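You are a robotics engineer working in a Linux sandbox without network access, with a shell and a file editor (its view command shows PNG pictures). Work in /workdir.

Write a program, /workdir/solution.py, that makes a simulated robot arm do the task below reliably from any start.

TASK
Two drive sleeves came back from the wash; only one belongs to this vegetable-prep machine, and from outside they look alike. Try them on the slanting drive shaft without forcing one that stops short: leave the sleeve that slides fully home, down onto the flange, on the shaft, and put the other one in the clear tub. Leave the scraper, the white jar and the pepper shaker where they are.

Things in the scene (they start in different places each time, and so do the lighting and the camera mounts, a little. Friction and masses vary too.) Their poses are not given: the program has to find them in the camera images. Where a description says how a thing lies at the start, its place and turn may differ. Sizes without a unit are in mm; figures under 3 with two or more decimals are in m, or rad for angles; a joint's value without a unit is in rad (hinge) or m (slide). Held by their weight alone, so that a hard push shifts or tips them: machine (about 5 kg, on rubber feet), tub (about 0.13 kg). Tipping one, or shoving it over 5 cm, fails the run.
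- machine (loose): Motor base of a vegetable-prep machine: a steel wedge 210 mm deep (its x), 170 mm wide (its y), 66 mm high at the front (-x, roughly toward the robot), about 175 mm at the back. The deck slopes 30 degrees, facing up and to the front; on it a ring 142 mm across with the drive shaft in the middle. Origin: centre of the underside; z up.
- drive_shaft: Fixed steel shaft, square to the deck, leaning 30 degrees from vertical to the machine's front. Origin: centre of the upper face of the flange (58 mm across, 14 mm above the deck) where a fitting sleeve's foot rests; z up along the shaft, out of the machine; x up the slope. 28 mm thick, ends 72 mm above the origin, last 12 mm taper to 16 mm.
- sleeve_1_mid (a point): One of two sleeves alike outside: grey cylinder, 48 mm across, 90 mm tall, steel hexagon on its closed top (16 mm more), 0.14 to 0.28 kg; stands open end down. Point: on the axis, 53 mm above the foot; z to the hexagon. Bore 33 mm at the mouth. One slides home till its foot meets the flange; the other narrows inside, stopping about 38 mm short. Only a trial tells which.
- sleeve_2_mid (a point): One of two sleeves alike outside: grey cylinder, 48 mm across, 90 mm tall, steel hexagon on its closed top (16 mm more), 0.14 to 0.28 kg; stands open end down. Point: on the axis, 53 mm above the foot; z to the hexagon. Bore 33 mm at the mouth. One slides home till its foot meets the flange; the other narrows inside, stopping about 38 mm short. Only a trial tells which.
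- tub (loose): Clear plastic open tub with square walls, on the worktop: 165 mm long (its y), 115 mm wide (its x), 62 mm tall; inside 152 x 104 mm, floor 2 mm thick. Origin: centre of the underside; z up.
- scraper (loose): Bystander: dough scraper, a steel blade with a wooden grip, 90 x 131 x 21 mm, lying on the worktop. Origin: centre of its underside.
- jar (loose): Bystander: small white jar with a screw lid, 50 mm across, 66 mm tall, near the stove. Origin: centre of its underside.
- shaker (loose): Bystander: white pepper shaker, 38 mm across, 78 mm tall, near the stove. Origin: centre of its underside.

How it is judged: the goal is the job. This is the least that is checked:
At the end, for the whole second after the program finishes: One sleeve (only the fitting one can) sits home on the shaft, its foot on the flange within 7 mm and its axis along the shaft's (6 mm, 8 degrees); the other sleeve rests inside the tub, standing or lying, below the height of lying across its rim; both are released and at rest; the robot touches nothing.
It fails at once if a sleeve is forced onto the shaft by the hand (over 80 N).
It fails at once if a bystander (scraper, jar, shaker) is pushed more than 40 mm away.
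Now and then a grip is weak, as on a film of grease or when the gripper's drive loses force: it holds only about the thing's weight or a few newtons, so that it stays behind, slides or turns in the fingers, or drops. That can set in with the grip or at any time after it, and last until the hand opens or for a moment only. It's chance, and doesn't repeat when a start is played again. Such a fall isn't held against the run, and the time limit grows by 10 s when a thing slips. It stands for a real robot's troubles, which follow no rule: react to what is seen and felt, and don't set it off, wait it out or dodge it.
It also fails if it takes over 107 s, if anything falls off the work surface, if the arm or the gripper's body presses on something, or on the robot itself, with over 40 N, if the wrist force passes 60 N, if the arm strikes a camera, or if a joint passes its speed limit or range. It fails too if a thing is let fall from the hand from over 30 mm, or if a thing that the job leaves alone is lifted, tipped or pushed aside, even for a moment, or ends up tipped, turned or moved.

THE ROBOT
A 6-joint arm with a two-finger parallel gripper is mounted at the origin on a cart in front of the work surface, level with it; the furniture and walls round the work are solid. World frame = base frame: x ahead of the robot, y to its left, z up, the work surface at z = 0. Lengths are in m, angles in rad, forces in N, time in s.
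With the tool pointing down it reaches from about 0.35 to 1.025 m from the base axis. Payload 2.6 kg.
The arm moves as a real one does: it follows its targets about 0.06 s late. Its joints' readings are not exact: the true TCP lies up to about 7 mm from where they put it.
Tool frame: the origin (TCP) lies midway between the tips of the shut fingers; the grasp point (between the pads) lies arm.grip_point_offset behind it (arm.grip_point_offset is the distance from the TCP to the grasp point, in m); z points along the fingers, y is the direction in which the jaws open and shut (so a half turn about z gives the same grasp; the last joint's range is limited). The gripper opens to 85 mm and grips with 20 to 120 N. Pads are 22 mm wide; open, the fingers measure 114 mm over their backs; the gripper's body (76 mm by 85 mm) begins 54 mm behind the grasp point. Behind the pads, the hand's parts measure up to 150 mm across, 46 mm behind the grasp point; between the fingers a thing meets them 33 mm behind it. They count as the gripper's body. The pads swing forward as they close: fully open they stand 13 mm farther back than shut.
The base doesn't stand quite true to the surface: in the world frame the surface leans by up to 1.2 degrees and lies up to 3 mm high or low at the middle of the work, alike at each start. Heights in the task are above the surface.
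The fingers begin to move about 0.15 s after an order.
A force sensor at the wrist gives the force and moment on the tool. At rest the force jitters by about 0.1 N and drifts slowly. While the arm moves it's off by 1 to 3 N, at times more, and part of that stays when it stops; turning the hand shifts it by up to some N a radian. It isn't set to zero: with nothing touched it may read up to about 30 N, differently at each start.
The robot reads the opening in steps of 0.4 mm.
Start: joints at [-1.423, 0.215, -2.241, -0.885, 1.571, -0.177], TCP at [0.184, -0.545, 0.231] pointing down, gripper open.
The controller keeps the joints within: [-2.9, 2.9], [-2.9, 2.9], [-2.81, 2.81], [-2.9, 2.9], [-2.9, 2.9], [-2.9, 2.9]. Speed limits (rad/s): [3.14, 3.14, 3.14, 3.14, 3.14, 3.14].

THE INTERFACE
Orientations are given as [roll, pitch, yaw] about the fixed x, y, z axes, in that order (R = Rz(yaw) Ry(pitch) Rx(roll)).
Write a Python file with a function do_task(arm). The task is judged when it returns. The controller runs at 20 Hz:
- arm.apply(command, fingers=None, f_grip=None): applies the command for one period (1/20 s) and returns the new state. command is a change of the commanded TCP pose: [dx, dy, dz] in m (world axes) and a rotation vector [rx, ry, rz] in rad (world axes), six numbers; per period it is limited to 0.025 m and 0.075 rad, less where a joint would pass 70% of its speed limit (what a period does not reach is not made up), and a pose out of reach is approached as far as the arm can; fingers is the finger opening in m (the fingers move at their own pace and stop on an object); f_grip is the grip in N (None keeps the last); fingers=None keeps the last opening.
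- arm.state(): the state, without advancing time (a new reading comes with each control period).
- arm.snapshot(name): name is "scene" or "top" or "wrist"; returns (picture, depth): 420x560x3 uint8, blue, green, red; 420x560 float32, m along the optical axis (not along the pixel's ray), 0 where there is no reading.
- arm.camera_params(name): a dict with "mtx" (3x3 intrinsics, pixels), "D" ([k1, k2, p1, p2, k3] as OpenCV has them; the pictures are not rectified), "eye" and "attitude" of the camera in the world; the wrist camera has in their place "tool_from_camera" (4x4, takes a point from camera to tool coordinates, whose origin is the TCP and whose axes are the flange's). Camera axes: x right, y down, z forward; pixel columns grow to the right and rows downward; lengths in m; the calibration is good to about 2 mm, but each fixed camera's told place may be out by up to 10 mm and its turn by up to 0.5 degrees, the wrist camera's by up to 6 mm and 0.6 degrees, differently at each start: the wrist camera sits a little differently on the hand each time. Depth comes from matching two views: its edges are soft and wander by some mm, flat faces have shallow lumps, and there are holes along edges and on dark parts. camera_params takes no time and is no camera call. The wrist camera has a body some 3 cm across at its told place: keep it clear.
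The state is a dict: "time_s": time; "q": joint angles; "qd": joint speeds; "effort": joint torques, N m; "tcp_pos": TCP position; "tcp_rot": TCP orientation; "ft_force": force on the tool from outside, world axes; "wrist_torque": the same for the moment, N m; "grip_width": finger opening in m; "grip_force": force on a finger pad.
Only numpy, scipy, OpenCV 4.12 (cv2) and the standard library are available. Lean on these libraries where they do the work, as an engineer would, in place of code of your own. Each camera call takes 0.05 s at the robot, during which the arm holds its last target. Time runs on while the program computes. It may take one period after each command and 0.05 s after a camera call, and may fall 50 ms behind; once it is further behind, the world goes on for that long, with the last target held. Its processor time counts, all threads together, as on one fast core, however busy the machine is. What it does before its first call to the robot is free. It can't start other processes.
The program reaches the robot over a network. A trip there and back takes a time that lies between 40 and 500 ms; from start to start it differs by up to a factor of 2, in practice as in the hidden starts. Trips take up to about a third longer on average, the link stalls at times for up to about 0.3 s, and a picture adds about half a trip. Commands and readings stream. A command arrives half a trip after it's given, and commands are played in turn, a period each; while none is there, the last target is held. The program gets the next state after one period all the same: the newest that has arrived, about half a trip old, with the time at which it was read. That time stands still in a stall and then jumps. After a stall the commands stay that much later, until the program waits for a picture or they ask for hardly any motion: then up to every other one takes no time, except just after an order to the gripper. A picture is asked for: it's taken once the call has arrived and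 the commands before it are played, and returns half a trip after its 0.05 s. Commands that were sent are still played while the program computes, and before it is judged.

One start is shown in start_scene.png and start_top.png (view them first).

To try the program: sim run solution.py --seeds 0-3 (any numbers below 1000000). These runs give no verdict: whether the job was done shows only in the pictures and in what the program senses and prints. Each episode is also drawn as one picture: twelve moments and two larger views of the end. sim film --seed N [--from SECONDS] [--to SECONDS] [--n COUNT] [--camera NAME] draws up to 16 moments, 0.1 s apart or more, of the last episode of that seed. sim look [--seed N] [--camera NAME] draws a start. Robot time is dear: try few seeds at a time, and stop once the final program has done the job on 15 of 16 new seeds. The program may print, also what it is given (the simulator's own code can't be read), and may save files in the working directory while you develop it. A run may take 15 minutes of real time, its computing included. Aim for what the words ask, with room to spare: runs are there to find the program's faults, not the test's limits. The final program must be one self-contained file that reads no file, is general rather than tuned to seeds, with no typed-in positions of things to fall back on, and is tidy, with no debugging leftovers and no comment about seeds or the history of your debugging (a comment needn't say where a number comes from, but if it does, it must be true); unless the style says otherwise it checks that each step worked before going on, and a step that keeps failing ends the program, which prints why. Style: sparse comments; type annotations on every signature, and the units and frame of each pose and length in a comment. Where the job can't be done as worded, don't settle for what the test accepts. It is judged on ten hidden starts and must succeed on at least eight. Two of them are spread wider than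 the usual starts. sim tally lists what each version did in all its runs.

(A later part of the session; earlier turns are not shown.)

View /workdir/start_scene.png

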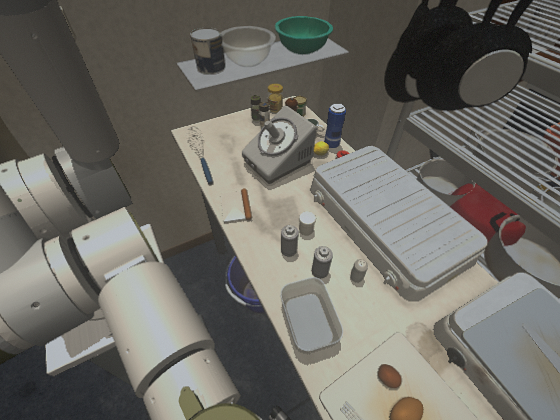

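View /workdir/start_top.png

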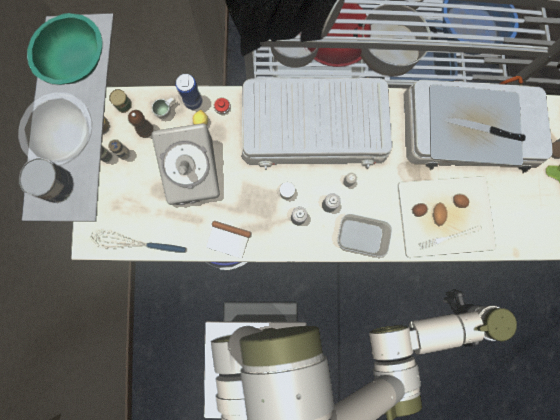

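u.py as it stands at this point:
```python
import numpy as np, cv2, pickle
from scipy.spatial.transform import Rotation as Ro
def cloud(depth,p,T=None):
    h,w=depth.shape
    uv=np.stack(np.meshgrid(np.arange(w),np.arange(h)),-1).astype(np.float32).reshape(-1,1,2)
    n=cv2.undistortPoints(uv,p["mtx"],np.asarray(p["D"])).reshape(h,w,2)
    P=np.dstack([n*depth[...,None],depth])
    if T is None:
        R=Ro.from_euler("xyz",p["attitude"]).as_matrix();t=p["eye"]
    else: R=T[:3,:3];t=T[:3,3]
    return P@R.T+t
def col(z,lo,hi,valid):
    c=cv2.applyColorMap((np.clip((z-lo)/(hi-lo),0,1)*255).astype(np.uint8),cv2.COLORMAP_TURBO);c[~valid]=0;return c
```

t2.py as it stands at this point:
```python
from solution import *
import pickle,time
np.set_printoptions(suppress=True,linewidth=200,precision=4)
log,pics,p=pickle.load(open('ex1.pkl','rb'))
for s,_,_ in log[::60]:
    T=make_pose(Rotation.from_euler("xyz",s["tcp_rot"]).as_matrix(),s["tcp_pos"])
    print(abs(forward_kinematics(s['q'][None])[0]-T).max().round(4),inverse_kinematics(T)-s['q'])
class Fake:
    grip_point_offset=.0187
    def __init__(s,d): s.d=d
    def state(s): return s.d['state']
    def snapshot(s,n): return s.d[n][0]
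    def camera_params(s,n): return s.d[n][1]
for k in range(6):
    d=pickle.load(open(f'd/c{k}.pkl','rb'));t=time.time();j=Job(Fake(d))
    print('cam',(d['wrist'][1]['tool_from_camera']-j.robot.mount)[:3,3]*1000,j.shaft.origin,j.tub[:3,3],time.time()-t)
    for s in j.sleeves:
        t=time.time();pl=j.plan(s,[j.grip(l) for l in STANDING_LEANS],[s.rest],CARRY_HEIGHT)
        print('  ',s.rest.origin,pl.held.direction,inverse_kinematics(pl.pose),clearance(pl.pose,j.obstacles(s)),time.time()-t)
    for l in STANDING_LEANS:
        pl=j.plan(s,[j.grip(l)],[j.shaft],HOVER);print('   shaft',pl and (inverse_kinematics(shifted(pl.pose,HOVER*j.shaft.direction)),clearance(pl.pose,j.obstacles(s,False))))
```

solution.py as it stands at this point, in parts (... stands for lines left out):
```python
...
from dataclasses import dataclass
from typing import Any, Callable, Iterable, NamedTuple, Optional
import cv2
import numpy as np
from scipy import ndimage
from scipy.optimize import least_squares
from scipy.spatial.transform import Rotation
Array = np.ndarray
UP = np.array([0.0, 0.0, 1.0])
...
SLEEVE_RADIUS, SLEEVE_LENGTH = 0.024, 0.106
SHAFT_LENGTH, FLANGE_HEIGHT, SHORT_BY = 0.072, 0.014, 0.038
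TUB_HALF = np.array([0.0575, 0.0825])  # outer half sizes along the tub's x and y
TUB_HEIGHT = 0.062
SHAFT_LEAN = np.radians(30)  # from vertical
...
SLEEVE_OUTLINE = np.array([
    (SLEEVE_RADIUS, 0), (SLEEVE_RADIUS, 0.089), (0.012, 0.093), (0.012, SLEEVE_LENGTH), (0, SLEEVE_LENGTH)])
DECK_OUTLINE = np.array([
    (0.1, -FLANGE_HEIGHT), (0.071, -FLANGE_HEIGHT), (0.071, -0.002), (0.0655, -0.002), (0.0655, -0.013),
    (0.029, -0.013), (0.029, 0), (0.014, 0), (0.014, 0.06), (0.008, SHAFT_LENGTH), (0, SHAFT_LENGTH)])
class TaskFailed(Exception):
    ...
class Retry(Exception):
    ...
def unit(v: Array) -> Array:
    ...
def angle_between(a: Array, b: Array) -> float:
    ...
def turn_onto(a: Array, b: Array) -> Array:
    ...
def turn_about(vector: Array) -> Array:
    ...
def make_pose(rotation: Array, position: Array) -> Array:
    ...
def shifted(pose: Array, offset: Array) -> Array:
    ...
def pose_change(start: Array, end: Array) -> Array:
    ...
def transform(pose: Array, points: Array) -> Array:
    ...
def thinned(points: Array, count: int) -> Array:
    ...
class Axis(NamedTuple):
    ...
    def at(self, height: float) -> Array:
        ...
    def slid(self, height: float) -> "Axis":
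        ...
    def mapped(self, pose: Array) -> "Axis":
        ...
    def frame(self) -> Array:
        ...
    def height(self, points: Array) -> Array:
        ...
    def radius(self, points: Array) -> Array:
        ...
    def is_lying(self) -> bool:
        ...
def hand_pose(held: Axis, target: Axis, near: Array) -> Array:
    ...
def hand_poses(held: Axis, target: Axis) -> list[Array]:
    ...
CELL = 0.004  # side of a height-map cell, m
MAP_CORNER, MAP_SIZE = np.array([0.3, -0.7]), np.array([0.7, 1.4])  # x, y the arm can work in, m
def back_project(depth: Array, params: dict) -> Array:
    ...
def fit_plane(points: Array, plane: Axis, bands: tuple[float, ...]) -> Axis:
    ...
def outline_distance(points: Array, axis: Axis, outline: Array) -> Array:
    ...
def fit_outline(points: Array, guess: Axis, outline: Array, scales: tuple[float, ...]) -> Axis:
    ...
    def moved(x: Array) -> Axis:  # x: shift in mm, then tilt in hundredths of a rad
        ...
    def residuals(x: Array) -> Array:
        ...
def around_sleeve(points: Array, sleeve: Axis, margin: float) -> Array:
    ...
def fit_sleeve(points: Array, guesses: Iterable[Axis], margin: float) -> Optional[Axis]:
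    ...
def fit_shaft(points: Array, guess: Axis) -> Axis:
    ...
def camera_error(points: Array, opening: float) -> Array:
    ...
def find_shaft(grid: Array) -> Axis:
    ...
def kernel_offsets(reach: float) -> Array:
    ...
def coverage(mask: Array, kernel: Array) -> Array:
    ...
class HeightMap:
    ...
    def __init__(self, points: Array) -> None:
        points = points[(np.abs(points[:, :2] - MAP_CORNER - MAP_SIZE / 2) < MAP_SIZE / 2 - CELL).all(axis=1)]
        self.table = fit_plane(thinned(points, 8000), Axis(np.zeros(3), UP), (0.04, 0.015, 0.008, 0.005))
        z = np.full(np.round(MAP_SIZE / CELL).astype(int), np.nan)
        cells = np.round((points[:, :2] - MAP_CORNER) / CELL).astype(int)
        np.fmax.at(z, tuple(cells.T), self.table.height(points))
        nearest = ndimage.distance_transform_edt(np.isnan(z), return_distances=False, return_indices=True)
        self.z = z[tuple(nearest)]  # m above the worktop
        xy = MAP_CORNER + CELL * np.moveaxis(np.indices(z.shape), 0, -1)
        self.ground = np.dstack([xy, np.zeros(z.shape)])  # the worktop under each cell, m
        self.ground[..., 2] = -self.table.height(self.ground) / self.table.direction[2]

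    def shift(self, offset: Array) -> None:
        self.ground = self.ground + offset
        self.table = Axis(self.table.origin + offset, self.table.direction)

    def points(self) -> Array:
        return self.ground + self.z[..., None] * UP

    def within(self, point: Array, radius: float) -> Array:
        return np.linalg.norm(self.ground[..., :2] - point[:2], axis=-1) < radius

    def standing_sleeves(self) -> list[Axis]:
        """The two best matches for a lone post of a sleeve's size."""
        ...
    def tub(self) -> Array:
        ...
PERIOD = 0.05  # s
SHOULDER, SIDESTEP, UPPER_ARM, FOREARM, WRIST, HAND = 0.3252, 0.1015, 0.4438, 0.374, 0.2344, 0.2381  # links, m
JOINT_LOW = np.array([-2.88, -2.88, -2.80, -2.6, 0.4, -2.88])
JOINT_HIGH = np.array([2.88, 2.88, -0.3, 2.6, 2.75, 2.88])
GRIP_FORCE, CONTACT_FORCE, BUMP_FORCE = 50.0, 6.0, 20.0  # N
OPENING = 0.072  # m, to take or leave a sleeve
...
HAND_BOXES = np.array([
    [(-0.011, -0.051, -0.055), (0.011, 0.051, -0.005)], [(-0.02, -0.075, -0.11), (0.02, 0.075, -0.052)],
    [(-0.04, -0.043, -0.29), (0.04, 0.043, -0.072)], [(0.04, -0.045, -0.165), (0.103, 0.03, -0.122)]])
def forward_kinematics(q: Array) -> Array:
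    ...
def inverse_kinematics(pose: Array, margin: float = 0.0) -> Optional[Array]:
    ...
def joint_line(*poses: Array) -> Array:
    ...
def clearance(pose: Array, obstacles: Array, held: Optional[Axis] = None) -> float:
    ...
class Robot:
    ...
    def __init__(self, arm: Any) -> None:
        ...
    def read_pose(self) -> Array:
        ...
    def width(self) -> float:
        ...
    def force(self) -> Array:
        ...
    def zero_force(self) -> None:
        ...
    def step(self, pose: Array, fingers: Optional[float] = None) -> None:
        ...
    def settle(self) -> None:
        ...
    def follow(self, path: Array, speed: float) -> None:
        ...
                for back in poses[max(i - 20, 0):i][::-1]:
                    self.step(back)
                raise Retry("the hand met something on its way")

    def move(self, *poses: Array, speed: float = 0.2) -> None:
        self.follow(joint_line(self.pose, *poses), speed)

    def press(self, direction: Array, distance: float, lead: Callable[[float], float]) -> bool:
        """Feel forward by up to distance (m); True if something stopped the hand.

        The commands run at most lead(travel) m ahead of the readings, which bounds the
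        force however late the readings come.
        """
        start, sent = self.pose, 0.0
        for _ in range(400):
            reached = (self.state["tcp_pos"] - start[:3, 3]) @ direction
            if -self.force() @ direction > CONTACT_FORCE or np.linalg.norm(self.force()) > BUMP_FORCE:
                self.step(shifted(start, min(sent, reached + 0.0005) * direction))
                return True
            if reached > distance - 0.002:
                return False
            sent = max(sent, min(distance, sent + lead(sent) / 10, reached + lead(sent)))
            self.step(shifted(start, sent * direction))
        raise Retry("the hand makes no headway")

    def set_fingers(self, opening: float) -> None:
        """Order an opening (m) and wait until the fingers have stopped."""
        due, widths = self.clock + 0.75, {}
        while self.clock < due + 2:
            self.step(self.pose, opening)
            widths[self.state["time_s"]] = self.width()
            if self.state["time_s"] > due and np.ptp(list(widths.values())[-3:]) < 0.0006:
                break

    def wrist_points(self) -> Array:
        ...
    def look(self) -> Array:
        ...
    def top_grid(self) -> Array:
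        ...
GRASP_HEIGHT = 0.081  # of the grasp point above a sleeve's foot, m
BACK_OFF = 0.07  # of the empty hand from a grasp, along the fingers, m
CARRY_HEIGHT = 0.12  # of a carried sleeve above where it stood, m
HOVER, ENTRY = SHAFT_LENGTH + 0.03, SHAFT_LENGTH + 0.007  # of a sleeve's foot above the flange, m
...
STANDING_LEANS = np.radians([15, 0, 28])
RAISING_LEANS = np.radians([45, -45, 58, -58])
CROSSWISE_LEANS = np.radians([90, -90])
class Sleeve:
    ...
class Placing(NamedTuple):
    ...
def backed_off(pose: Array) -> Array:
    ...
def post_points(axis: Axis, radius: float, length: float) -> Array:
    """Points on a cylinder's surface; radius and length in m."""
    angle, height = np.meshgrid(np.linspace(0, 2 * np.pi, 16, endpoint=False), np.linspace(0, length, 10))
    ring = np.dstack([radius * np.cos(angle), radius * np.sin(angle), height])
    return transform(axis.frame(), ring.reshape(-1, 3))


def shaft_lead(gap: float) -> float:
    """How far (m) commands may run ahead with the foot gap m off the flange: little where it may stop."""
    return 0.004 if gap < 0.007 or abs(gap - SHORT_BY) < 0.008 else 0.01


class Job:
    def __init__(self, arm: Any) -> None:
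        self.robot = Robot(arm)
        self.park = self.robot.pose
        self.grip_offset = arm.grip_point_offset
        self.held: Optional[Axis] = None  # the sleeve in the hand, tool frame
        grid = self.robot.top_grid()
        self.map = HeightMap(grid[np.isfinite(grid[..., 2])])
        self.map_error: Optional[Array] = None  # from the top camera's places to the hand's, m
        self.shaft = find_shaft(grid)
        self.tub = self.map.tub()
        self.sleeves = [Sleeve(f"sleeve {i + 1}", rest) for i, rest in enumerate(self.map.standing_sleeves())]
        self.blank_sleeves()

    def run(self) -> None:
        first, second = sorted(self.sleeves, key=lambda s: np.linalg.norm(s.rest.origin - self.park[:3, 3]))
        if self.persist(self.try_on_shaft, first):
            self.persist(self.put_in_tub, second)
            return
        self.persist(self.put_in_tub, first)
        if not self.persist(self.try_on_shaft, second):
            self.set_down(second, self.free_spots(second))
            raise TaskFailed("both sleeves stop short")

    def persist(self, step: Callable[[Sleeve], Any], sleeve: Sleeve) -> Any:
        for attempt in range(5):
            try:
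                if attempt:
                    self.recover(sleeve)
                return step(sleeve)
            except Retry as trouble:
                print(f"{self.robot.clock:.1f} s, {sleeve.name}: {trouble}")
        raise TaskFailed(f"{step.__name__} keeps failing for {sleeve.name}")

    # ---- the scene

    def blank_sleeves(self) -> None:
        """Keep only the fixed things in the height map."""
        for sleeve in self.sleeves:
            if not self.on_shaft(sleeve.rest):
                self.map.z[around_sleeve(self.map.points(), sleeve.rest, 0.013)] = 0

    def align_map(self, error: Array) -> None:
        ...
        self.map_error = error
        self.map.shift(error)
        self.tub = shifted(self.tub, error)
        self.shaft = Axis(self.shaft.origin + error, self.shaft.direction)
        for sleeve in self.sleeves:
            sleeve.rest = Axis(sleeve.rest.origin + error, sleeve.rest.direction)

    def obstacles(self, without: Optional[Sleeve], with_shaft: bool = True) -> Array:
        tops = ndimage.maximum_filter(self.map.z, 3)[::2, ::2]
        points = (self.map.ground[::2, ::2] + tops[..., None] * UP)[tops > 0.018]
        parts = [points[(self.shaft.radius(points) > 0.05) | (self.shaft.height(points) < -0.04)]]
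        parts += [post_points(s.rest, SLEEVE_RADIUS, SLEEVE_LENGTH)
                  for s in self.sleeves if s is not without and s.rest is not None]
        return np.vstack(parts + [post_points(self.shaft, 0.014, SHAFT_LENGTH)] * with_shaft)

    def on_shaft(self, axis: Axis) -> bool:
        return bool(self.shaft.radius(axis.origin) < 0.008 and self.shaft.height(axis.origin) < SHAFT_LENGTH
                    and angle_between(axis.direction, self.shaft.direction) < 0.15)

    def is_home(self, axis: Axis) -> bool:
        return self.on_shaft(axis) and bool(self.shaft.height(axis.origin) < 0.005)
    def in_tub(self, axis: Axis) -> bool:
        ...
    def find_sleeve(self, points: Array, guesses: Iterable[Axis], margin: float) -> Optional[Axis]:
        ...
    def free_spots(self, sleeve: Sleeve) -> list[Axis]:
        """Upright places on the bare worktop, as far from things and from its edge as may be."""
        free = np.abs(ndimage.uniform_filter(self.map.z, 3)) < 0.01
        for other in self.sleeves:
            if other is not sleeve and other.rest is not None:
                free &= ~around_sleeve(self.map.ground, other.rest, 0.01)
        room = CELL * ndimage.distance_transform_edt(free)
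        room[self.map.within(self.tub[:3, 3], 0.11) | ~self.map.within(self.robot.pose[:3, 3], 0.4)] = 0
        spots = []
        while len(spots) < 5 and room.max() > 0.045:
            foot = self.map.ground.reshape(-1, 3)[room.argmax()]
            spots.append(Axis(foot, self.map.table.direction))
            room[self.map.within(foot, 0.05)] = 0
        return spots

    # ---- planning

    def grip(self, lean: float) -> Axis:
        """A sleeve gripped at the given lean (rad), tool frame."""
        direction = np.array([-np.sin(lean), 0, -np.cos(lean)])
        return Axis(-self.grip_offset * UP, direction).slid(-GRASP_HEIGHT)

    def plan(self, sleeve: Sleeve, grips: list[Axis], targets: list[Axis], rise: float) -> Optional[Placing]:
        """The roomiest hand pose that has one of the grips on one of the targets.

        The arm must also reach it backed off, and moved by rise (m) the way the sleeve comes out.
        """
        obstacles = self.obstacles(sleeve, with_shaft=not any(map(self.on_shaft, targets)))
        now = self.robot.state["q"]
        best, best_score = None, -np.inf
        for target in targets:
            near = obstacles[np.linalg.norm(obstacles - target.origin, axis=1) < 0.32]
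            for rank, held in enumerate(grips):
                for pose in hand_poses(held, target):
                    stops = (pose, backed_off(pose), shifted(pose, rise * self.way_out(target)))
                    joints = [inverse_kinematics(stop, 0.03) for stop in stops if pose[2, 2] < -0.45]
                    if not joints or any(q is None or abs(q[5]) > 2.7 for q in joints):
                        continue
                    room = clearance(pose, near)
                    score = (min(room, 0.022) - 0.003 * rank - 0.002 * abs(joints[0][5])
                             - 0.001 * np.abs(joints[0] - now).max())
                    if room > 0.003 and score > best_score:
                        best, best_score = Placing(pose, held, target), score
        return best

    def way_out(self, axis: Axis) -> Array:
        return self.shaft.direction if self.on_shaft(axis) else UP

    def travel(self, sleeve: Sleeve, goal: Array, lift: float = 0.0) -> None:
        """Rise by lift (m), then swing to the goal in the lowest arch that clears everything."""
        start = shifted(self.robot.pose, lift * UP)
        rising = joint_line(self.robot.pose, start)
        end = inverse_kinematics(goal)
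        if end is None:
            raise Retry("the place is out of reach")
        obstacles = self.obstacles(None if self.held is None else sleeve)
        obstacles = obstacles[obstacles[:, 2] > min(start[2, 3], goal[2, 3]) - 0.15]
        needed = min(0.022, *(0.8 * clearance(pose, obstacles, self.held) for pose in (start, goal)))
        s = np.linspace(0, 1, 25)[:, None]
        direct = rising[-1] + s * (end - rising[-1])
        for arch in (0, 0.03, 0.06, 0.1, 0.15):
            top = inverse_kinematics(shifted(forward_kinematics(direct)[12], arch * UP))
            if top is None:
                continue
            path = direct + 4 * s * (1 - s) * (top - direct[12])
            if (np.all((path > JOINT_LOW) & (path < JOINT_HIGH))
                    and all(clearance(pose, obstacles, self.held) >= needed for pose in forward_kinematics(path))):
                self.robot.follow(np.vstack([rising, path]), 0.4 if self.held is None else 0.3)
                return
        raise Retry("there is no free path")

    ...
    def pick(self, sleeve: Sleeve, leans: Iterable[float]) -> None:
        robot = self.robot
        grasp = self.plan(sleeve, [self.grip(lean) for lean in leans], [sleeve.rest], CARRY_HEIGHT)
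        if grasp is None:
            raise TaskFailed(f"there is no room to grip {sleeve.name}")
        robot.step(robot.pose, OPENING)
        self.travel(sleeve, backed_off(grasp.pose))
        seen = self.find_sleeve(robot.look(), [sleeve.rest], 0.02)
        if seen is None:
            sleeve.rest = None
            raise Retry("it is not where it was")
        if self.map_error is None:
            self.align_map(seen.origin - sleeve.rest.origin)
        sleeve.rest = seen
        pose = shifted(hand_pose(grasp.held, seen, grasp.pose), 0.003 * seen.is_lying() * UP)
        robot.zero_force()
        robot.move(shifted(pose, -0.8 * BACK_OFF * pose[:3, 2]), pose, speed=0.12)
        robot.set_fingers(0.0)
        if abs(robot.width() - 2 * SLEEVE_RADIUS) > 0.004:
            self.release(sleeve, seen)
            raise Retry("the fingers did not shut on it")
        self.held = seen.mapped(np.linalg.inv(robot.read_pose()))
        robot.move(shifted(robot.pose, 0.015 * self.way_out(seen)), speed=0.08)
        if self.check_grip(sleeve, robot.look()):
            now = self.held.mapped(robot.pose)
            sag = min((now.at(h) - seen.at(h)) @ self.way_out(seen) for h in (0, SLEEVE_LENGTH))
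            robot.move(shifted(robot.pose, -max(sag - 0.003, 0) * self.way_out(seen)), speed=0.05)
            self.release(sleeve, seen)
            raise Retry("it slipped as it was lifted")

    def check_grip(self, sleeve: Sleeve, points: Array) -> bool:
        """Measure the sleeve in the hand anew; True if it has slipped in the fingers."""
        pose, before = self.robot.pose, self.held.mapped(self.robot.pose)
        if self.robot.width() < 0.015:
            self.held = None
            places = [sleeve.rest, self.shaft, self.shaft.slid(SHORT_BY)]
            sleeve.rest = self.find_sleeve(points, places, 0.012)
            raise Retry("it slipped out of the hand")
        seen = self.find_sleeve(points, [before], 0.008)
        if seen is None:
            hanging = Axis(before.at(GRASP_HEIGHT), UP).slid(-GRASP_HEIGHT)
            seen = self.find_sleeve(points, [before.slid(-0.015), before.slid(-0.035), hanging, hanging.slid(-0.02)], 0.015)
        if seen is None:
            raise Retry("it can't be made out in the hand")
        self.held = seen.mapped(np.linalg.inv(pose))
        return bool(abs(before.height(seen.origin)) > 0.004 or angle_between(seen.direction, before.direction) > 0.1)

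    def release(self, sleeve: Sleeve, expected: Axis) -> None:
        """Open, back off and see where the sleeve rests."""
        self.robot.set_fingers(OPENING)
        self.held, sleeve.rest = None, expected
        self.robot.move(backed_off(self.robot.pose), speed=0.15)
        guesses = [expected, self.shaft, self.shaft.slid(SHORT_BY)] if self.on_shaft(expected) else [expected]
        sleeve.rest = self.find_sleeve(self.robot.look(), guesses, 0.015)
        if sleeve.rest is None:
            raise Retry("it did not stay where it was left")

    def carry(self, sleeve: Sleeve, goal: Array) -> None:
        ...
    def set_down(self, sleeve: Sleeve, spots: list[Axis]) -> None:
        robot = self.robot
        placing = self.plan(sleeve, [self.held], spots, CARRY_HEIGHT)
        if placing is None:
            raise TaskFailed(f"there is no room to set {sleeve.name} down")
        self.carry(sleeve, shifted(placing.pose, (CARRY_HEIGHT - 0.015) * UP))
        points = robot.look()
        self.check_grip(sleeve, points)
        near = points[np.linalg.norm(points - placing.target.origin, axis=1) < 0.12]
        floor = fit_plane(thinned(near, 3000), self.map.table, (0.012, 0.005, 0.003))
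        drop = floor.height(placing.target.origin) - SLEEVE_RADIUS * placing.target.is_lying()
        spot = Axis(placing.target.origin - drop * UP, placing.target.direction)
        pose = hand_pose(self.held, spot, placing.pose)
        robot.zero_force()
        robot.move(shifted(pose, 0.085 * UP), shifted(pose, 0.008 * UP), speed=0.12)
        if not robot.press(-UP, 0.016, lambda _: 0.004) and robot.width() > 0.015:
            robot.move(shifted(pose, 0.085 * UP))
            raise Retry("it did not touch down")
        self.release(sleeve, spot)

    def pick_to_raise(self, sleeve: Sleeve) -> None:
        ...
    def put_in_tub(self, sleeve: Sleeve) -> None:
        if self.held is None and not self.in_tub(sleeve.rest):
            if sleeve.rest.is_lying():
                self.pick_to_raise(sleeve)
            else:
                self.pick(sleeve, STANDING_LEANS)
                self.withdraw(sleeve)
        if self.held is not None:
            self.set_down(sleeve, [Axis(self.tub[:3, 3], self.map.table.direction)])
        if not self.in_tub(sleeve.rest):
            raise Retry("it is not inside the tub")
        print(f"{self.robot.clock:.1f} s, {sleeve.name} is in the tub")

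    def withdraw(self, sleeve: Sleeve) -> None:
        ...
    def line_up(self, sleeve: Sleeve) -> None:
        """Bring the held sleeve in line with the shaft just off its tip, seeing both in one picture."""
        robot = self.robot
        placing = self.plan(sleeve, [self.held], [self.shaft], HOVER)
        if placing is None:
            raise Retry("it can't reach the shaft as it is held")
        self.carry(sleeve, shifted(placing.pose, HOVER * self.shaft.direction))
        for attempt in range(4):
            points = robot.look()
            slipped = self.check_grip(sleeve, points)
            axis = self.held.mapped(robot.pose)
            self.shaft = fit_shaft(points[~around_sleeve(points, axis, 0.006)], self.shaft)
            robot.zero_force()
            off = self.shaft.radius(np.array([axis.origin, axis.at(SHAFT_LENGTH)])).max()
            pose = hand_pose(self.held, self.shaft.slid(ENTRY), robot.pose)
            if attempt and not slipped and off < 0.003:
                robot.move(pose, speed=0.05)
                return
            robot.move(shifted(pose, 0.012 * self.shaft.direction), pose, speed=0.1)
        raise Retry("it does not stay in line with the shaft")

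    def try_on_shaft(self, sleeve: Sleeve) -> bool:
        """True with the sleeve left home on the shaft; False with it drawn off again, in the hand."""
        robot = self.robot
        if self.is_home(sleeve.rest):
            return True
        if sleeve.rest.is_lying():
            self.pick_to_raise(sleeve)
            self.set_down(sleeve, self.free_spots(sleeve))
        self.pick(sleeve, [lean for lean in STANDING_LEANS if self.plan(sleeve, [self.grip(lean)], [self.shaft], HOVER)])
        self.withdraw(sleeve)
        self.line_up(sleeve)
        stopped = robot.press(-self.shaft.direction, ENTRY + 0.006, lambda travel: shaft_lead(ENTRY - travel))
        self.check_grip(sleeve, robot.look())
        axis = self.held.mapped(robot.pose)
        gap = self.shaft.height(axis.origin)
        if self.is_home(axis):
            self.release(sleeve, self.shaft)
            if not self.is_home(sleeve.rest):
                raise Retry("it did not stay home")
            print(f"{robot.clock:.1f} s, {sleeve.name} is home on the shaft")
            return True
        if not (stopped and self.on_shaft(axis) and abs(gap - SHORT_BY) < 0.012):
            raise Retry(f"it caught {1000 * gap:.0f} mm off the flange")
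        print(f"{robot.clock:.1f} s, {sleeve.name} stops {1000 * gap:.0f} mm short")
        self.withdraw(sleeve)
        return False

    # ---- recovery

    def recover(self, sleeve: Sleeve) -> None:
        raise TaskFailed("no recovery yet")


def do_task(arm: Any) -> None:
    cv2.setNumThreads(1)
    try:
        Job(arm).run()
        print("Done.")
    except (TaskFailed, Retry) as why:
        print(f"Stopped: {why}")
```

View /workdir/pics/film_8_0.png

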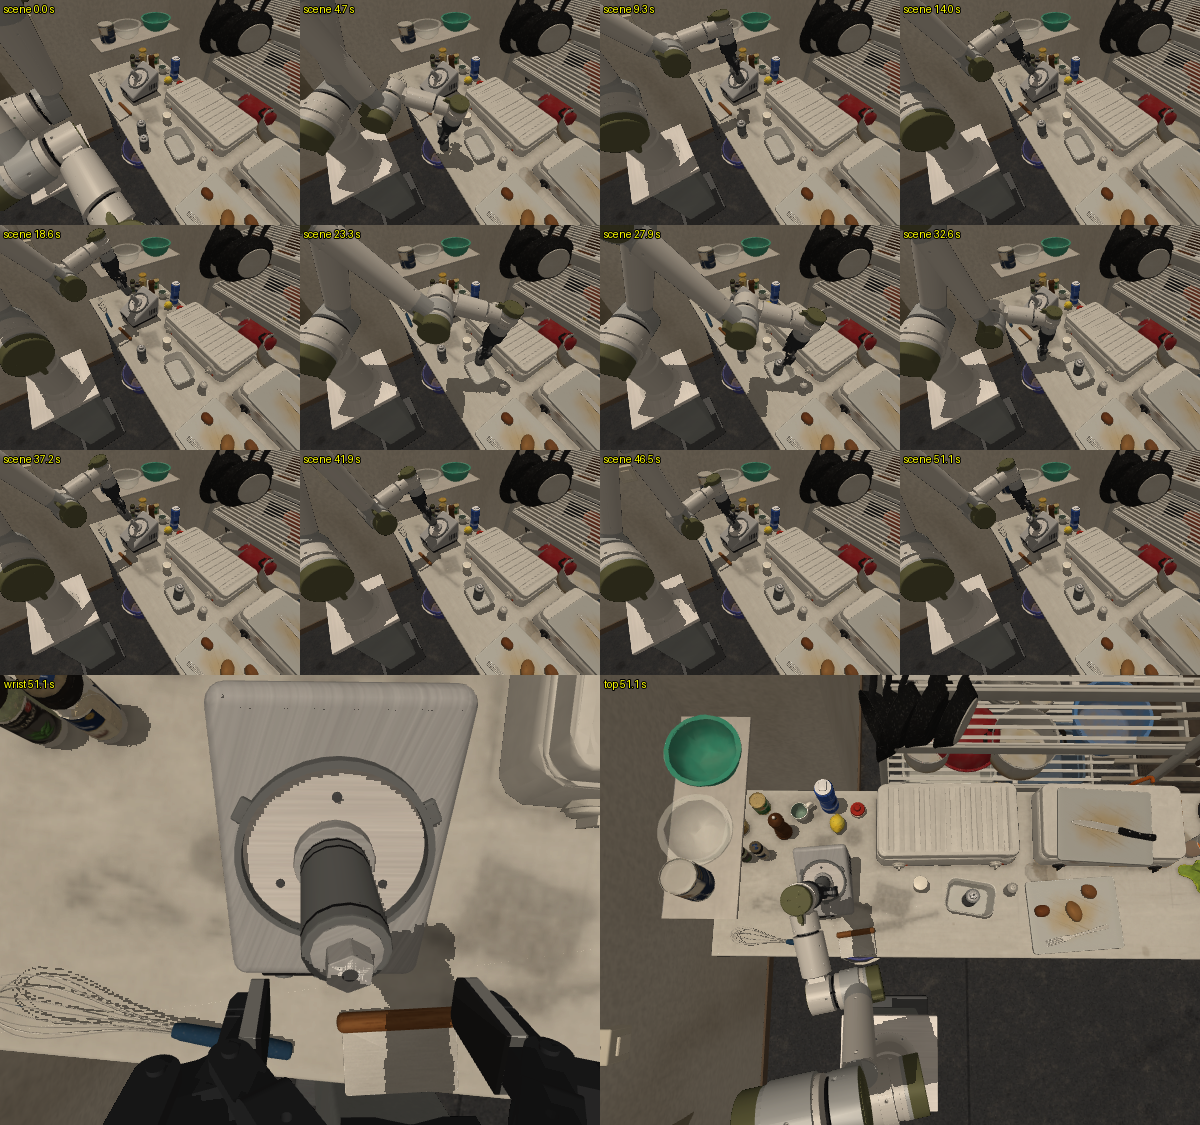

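```bash
cd /workdir; cat > ed.py <<'E'
s=open('solution.py').read()
def rep(a,b):
    global s
    assert s.count(a)==1,(s.count(a),a)
    s=s.replace(a,b)
def between(a,b,new):
    global s
    i=s.index(a);j=s.index(b,i);s=s[:i]+new+s[j:]
def save(): open('solution.py','w').write(s)
E
cat > e1.py <<'E'
from ed import *
between("        z = np.full(np.round(MAP_SIZE","        xy = MAP_CORNER",'''        z = np.full(np.round(MAP_SIZE / CELL).astype(int), -1.0)
        cells = np.round((points[:, :2] - MAP_CORNER) / CELL).astype(int)
        np.maximum.at(z, tuple(cells.T), self.table.height(points))
        self.z = np.where(z > -1, z, ndimage.grey_closing(z, 3))  # m above the worktop; -1 where unseen
''')
rep('''    def points(self) -> Array:
        return self.ground + self.z[..., None] * UP
''','''    def covered_by(self, sleeve: Axis, margin: float) -> Array:
        """The cells within margin (m) of the sleeve as seen from above."""
        spine = sleeve.at(np.linspace(0.02, SLEEVE_LENGTH - 0.015, 5)[:, None])
        return np.any([self.within(point, SLEEVE_RADIUS + margin) for point in spine], axis=0)
''')
between("    def press(","    def set_fingers",'''    def press(self, direction: Array, distance: float, stops: Iterable[float]) -> bool:
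        """Feel forward by up to distance (m); True if something stopped the hand.

        The commands run only a little ahead of the readings, least near the distances (m) at
        which a stop is expected. That bounds the force however late the readings come.
        """
        start, width, sent = self.pose, self.width(), 0.0
        for _ in range(600):
            reached = (self.state["tcp_pos"] - start[:3, 3]) @ direction
            if -self.force() @ direction > CONTACT_FORCE or np.linalg.norm(self.force()) > 2 * CONTACT_FORCE:
                self.step(shifted(start, min(sent, reached - 0.0003) * direction))
                return True
            if (sent == distance and reached > distance - 0.002) or abs(self.width() - width) > 0.004:
                return False
            lead = 0.0025 if any(abs(sent - stop) < 0.004 for stop in stops) else 0.004
            sent = max(sent, min(distance, sent + lead / 9, reached + lead))
            self.step(shifted(start, sent * direction))
        raise Retry("the hand makes no headway")

''')
between("def shaft_lead","class Job",'')
between("        self.map_error: Optional","    def run(",'''        self.shaft = find_shaft(grid)
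        self.tub = self.map.tub()
        self.sleeves = [Sleeve(f"sleeve {i + 1}", rest) for i, rest in enumerate(self.map.standing_sleeves())]
        for sleeve in self.sleeves:
            self.map.z[self.map.covered_by(sleeve.rest, 0.013)] = 0
        self.map_error = np.zeros(3)  # from the top camera's places to the hand's, m
        self.map_checked = False
        self.shift_map(-self.map.table.origin[2] * UP)

''')
between("    def blank_sleeves","    def obstacles",'''    def shift_map(self, error: Array) -> None:
        """Move all that the top camera placed by its error (m)."""
        self.map_error = self.map_error + error
        self.map.shift(error)
        self.tub = shifted(self.tub, error)
        self.shaft = Axis(self.shaft.origin + error, self.shaft.direction)
        for sleeve in self.sleeves:
            sleeve.rest = Axis(sleeve.rest.origin + error, sleeve.rest.direction)

''')
rep('''        if self.map_error is None:
            self.align_map(seen.origin - sleeve.rest.origin)
''','''        if not self.map_checked:
            self.shift_map(seen.origin - sleeve.rest.origin)
            self.map_checked = True
''')
rep("free &= ~around_sleeve(self.map.ground, other.rest, 0.01)","free &= ~self.map.covered_by(other.rest, 0.0)")
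rep("free = np.abs(ndimage.uniform_filter(self.map.z, 3)) < 0.01","free = np.abs(ndimage.median_filter(self.map.z, 3)) < 0.012")
between("        pose, before = self.robot.pose","    def release",'''        pose, before = self.robot.pose, self.held.mapped(self.robot.pose)
        grasp_point = transform(pose, -self.grip_offset * UP)
        if self.robot.width() < 0.015 or np.sum(np.linalg.norm(points - grasp_point, axis=1) < 0.035) < 60:
            self.held = None
            sleeve.rest = self.find_sleeve(points, [sleeve.rest, *self.shaft_seats()], 0.012)
            raise Retry("it slipped out of the hand")
        seen = self.find_sleeve(points, [before], 0.008)
        if seen is None:
            turned = [Axis(grasp_point, unit(before.direction + share * (UP - before.direction))) for share in (0, 0.5, 1)]
            guesses = [axis.slid(-GRASP_HEIGHT - sag) for axis in turned for sag in (0.005, 0.025)]
            seen = self.find_sleeve(points, guesses + [sleeve.rest], 0.015)
        if seen is None:
            raise Retry("it can't be made out in the hand")
        self.held = seen.mapped(np.linalg.inv(pose))
        return bool(np.linalg.norm(seen.at(GRASP_HEIGHT) - before.at(GRASP_HEIGHT)) > 0.006
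                    or angle_between(seen.direction, before.direction) > 0.12)

''')
rep("[expected, self.shaft, self.shaft.slid(SHORT_BY)] if self.on_shaft(expected) else [expected]","[expected, *self.shaft_seats()] if self.on_shaft(expected) else [expected]")
rep("    def on_shaft(self",'''    def shaft_seats(self) -> list[Axis]:
        return [self.shaft, self.shaft.slid(SHORT_BY)]

    def on_shaft(self''')
rep('''shifted(pose, 0.008 * UP), speed=0.12)
        if not robot.press(-UP, 0.016, lambda _: 0.004) and robot.width() > 0.015:
            robot.move(shifted(pose, 0.085 * UP))
            raise Retry("it did not touch down")
''','''shifted(pose, 0.008 * UP), speed=0.12)
        robot.settle()
        if not robot.press(-UP, 0.016, [0.005, 0.011]):
            self.check_grip(sleeve, robot.look())
            if floor.height(self.held.mapped(robot.pose).origin - spot.origin + floor.origin) > 0.008:
                raise Retry("it did not touch down")
''')
rep('''            if attempt and not slipped and off < 0.003:
                robot.move(pose, speed=0.05)
                return
''','''            if attempt and off < 0.003:
                robot.move(pose, speed=0.05)
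                return
            if attempt and slipped and off > 0.01:
                break
''')
between("    def try_on_shaft","def do_task",'''    def slide_on(self, sleeve: Sleeve) -> Axis:
        """Slide the held sleeve down the shaft until it is home or is felt to stop; where it then is."""
        robot = self.robot
        axis = self.held.mapped(robot.pose)
        for _ in range(3):
            gap = self.shaft.height(axis.origin)
            stopped = robot.press(-self.shaft.direction, gap + 0.0005, [gap - SHORT_BY, gap])
            slipped = self.check_grip(sleeve, robot.look())
            axis = self.held.mapped(robot.pose)
            if self.is_home(axis) or (stopped and not slipped) or not self.on_shaft(axis):
                return axis
        raise Retry("it keeps slipping on the shaft")

    def try_on_shaft(self, sleeve: Sleeve) -> bool:
        """True with the sleeve left home on the shaft; False with it drawn off again, in the hand."""
        if self.held is not None:
            self.withdraw(sleeve)
            self.set_down(sleeve, self.free_spots(sleeve))
        if sleeve.rest.is_lying():
            self.pick_to_raise(sleeve)
            self.set_down(sleeve, self.free_spots(sleeve))
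        if not self.is_home(sleeve.rest):
            leans = [lean for lean in STANDING_LEANS if self.plan(sleeve, [self.grip(lean)], [self.shaft], HOVER)]
            self.pick(sleeve, leans)
            if not self.on_shaft(sleeve.rest):
                self.line_up(sleeve)
            axis = self.slide_on(sleeve)
            gap = self.shaft.height(axis.origin)
            if self.on_shaft(axis) and abs(gap - SHORT_BY) < 0.012:
                self.report(sleeve, f"stops {1000 * gap:.0f} mm short")
                return False
            if not self.is_home(axis):
                raise Retry(f"it caught {1000 * gap:.0f} mm off the flange")
            self.release(sleeve, self.shaft)
            if not self.is_home(sleeve.rest):
                raise Retry("it did not stay home")
        self.report(sleeve, "is home on the shaft")
        return True

    # ---- recovery

    def recover(self, sleeve: Sleeve) -> None:
        """After trouble: know where the sleeve is, and have an empty hand open and clear of it."""
        robot = self.robot
        robot.settle()
        robot.zero_force()
        if self.held is not None:
            self.check_grip(sleeve, robot.look())
            return
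        if robot.width() < OPENING - 0.003:
            robot.set_fingers(OPENING)
        if sleeve.rest is None:
            self.search()
        elif around_sleeve(robot.pose[:3, 3], sleeve.rest, 0.01):
            robot.move(backed_off(robot.pose), speed=0.15)

    def search(self) -> None:
        """Find fallen sleeves as changes in the top camera's view, then look at each from close by."""
        self.travel(None, self.park, 0.04)
        self.robot.settle()
        grid = self.robot.top_grid()
        fresh = HeightMap(grid[np.isfinite(grid[..., 2])])
        fresh.shift(self.map_error)
        self.map_checked = True
        before = self.map.z.clip(min=0)
        changed = ndimage.binary_opening((fresh.z - ndimage.maximum_filter(before, 3) > 0.02) & (fresh.z < 0.3))
        lost, last_seen = [], None
        for sleeve in self.sleeves:
            if sleeve.rest is not None and changed[fresh.covered_by(sleeve.rest, -0.008)].mean() > 0.6:
                changed &= ~fresh.covered_by(sleeve.rest, 0.012)
            else:
                lost.insert(0 if sleeve.rest is not None else len(lost), sleeve)
                last_seen, sleeve.rest = sleeve.rest or last_seen, None
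        labels, _ = ndimage.label(changed)
        areas = CELL ** 2 * np.bincount(labels.ravel(), changed.ravel())
        found = []
        for label in np.argsort(-areas)[:4]:
            if areas[label] > 0.0008 and len(found) < len(lost):
                blob = labels == label
                found += self.inspect(fresh.ground[blob], np.percentile(fresh.z[blob], 85))
        if len(found) < len(lost):
            raise Retry("it is nowhere to be seen")
        if last_seen is not None:
            found.sort(key=lambda axis: np.linalg.norm(axis.origin - last_seen.origin))
        for sleeve, axis in zip(lost, found):
            sleeve.rest = axis
        for sleeve in self.sleeves:
            covered = fresh.covered_by(sleeve.rest, 0.013)
            fresh.z[covered] = np.minimum(fresh.z.clip(min=0), before)[covered]
        self.map, self.tub = fresh, fresh.tub()

    def inspect(self, footprint: Array, height: float) -> list[Axis]:
        """The sleeve, if it is one, that rises to height (m) over the given points of the worktop."""
        top = footprint.mean(axis=0) + height * UP
        view = self.plan(None, [self.grip(lean) for lean in STANDING_LEANS], [Axis(top + 0.03 * UP, UP)], 0.0)
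        if view is None:
            return []
        self.travel(None, view.pose)
        heading = np.r_[np.linalg.eigh(np.cov(footprint[:, :2].T))[1][:, 1], 0]
        guesses = [Axis(top - SLEEVE_RADIUS * UP, way * heading).slid(-0.048) for way in (1, -1)]
        guesses += [Axis(top, UP).slid(-0.1), *self.shaft_seats()]
        guesses = [guess for guess in guesses if around_sleeve(top, guess, 0.03)]
        seen = self.find_sleeve(self.robot.look(), guesses, 0.02)
        return [] if seen is None else [seen]


''')
rep("with it drawn off again, in the hand","with it stopped short, still in the hand")
rep('''                self.pick(sleeve, STANDING_LEANS)
                self.withdraw(sleeve)
        if self.held is not None:
''','''                self.pick(sleeve, STANDING_LEANS)
        if self.held is not None:
            self.withdraw(sleeve)
''')
rep('''print(f"{self.robot.clock:.1f} s, {sleeve.name} is in the tub")''','''self.report(sleeve, "is in the tub")''')
rep('''                print(f"{self.robot.clock:.1f} s, {sleeve.name}: {trouble}")
        raise TaskFailed(f"{step.__name__} keeps failing for {sleeve.name}")
''','''                self.report(sleeve, f"gives trouble: {trouble}")
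        raise TaskFailed(f"{step.__name__} keeps failing for {sleeve.name}")

    def report(self, sleeve: Sleeve, news: str) -> None:
        print(f"{self.robot.clock:.1f} s: {sleeve.name} {news}")
''')
rep('''            self.set_down(second, self.free_spots(second))
''','''            self.withdraw(second)
            self.set_down(second, self.free_spots(second))
''')
rep("def plan(self, sleeve: Sleeve,","def plan(self, sleeve: Optional[Sleeve],")
rep("def travel(self, sleeve: Sleeve,","def travel(self, carried: Optional[Sleeve],")
rep("self.obstacles(None if self.held is None else sleeve)","self.obstacles(carried)")
rep("self.travel(sleeve, backed_off(grasp.pose))","self.travel(None, backed_off(grasp.pose))")
rep("range(5):\n            try","range(6):\n            try")
save()
E
python3 e1.py && python3 t2.py | tail -12 && cat >> t2.py <<'E'
from u import col
rows=[]
for k in range(6):
    j=Job(Fake(pickle.load(open(f'd/c{k}.pkl','rb'))));j.robot.pose=make_pose(np.eye(3),np.array([.5,.2,.3]))
    im=col(j.map.z,-.01,.16,j.map.z>-1)
    for sp in j.free_spots(j.sleeves[0]): cv2.circle(im,tuple(((sp.origin[:2]-MAP_CORNER)/CELL).astype(int)[::-1].tolist()),6,(255,255,255))
    rows.append(cv2.resize(im[::-1,::-1],None,fx=2.5,fy=2.5,interpolation=0))
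cv2.imwrite('m.png',np.hstack([np.vstack(rows[:3]),np.vstack(rows[3:])]))
d=pickle.load(open('logs/r0.pkl','rb'));n,(im,dep),st,i=d['pics'][2];st=d['log'][i][2];p=d['cam']['wrist']
T=make_pose(Rotation.from_euler("xyz",st["tcp_rot"]).as_matrix(),st["tcp_pos"])
P=transform(p['tool_from_camera'],back_project(dep,p)[(dep>0)&(dep<.6)])[::2];x,y,z=P.T
P=transform(T,P[~((z<-.053)|((z<.003)&(abs(y)>.034)&(abs(x)<.025)))]);P=P[P[:,2]>.022]
a=fit_sleeve(P,[Axis(np.array([.395,-.18,.005]),UP)],.02);print(a)
for r in (.01,.015,.02,.025,.03):
    ok=0
    for th in np.arange(8)*np.pi/4:
        for dz in (-.01,.01):
            b=fit_sleeve(P,[Axis(a.origin+[r*np.cos(th),r*np.sin(th),dz],UP)],.02);ok+=b is not None and np.linalg.norm(b.origin-a.origin)<.002
    print(r,ok)
E
python3 t2.py | tail -6
```

View /workdir/m.png

```text
cam [ 0.9208 -1.0361  3.1551] [0.5629 0.2831 0.1328] [ 0.468  -0.344   0.0051] 0.2172243595123291
   [ 0.5152 -0.0002  0.0004] [-0.2588  0.     -0.9659] [-0.1907  0.5201 -2.2939 -0.9682  1.5579  0.007 ] 0.043463639482192916 0.01909780502319336
   [ 0.5314 -0.1955  0.0024] [-0.2588  0.     -0.9659] [-0.5172  0.57   -2.1527 -0.8826  1.5378 -0.0546] 0.03337436147047149 0.02007913589477539
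   shaft (array([ 0.5276,  0.1718, -2.3143, -1.0383,  1.2068, -0.0176]), 0.049758124103280586)
   shaft (array([ 0.5201,  0.3374, -2.4839, -1.6546,  1.2272,  0.1393]), 0.05)
   shaft (array([ 0.5256,  0.1517, -2.1188, -0.5809,  1.2123,  0.0663]), 0.04581615484027661)
cam [3.6867 0.3305 1.6085] [0.5263 0.2783 0.1323] [ 0.568 -0.268  0.003] 0.22072100639343262
   [ 0.4373 -0.2333  0.0051] [-0.2588  0.     -0.9659] [-0.7047  0.4884 -2.3618 -1.0156  1.5974  0.1851] 0.025131639019029466 0.019695520401000977
   [ 0.4979 -0.1337  0.0027] [-0.2588  0.     -0.9659] [-0.4153  0.5225 -2.2941 -0.9831  1.4732 -0.2956] 0.02893438053988551 0.020112037658691406
   shaft (array([ 0.492 ,  0.0806, -2.4164, -1.0745,  1.3133,  0.0861]), 0.05)
   shaft (array([ 0.4985,  0.2811, -2.5875, -1.7153,  1.2973,  0.0211]), 0.05)
   shaft (array([ 0.4818,  0.0512, -2.2272, -0.6259,  1.3384,  0.1321]), 0.05)
Axis(origin=array([ 0.3944, -0.1789,  0.0087]), direction=array([-0.0073,  0.0049,  1.    ]))
0.01 16
0.015 16
0.02 16
0.025 12
0.03 9
```

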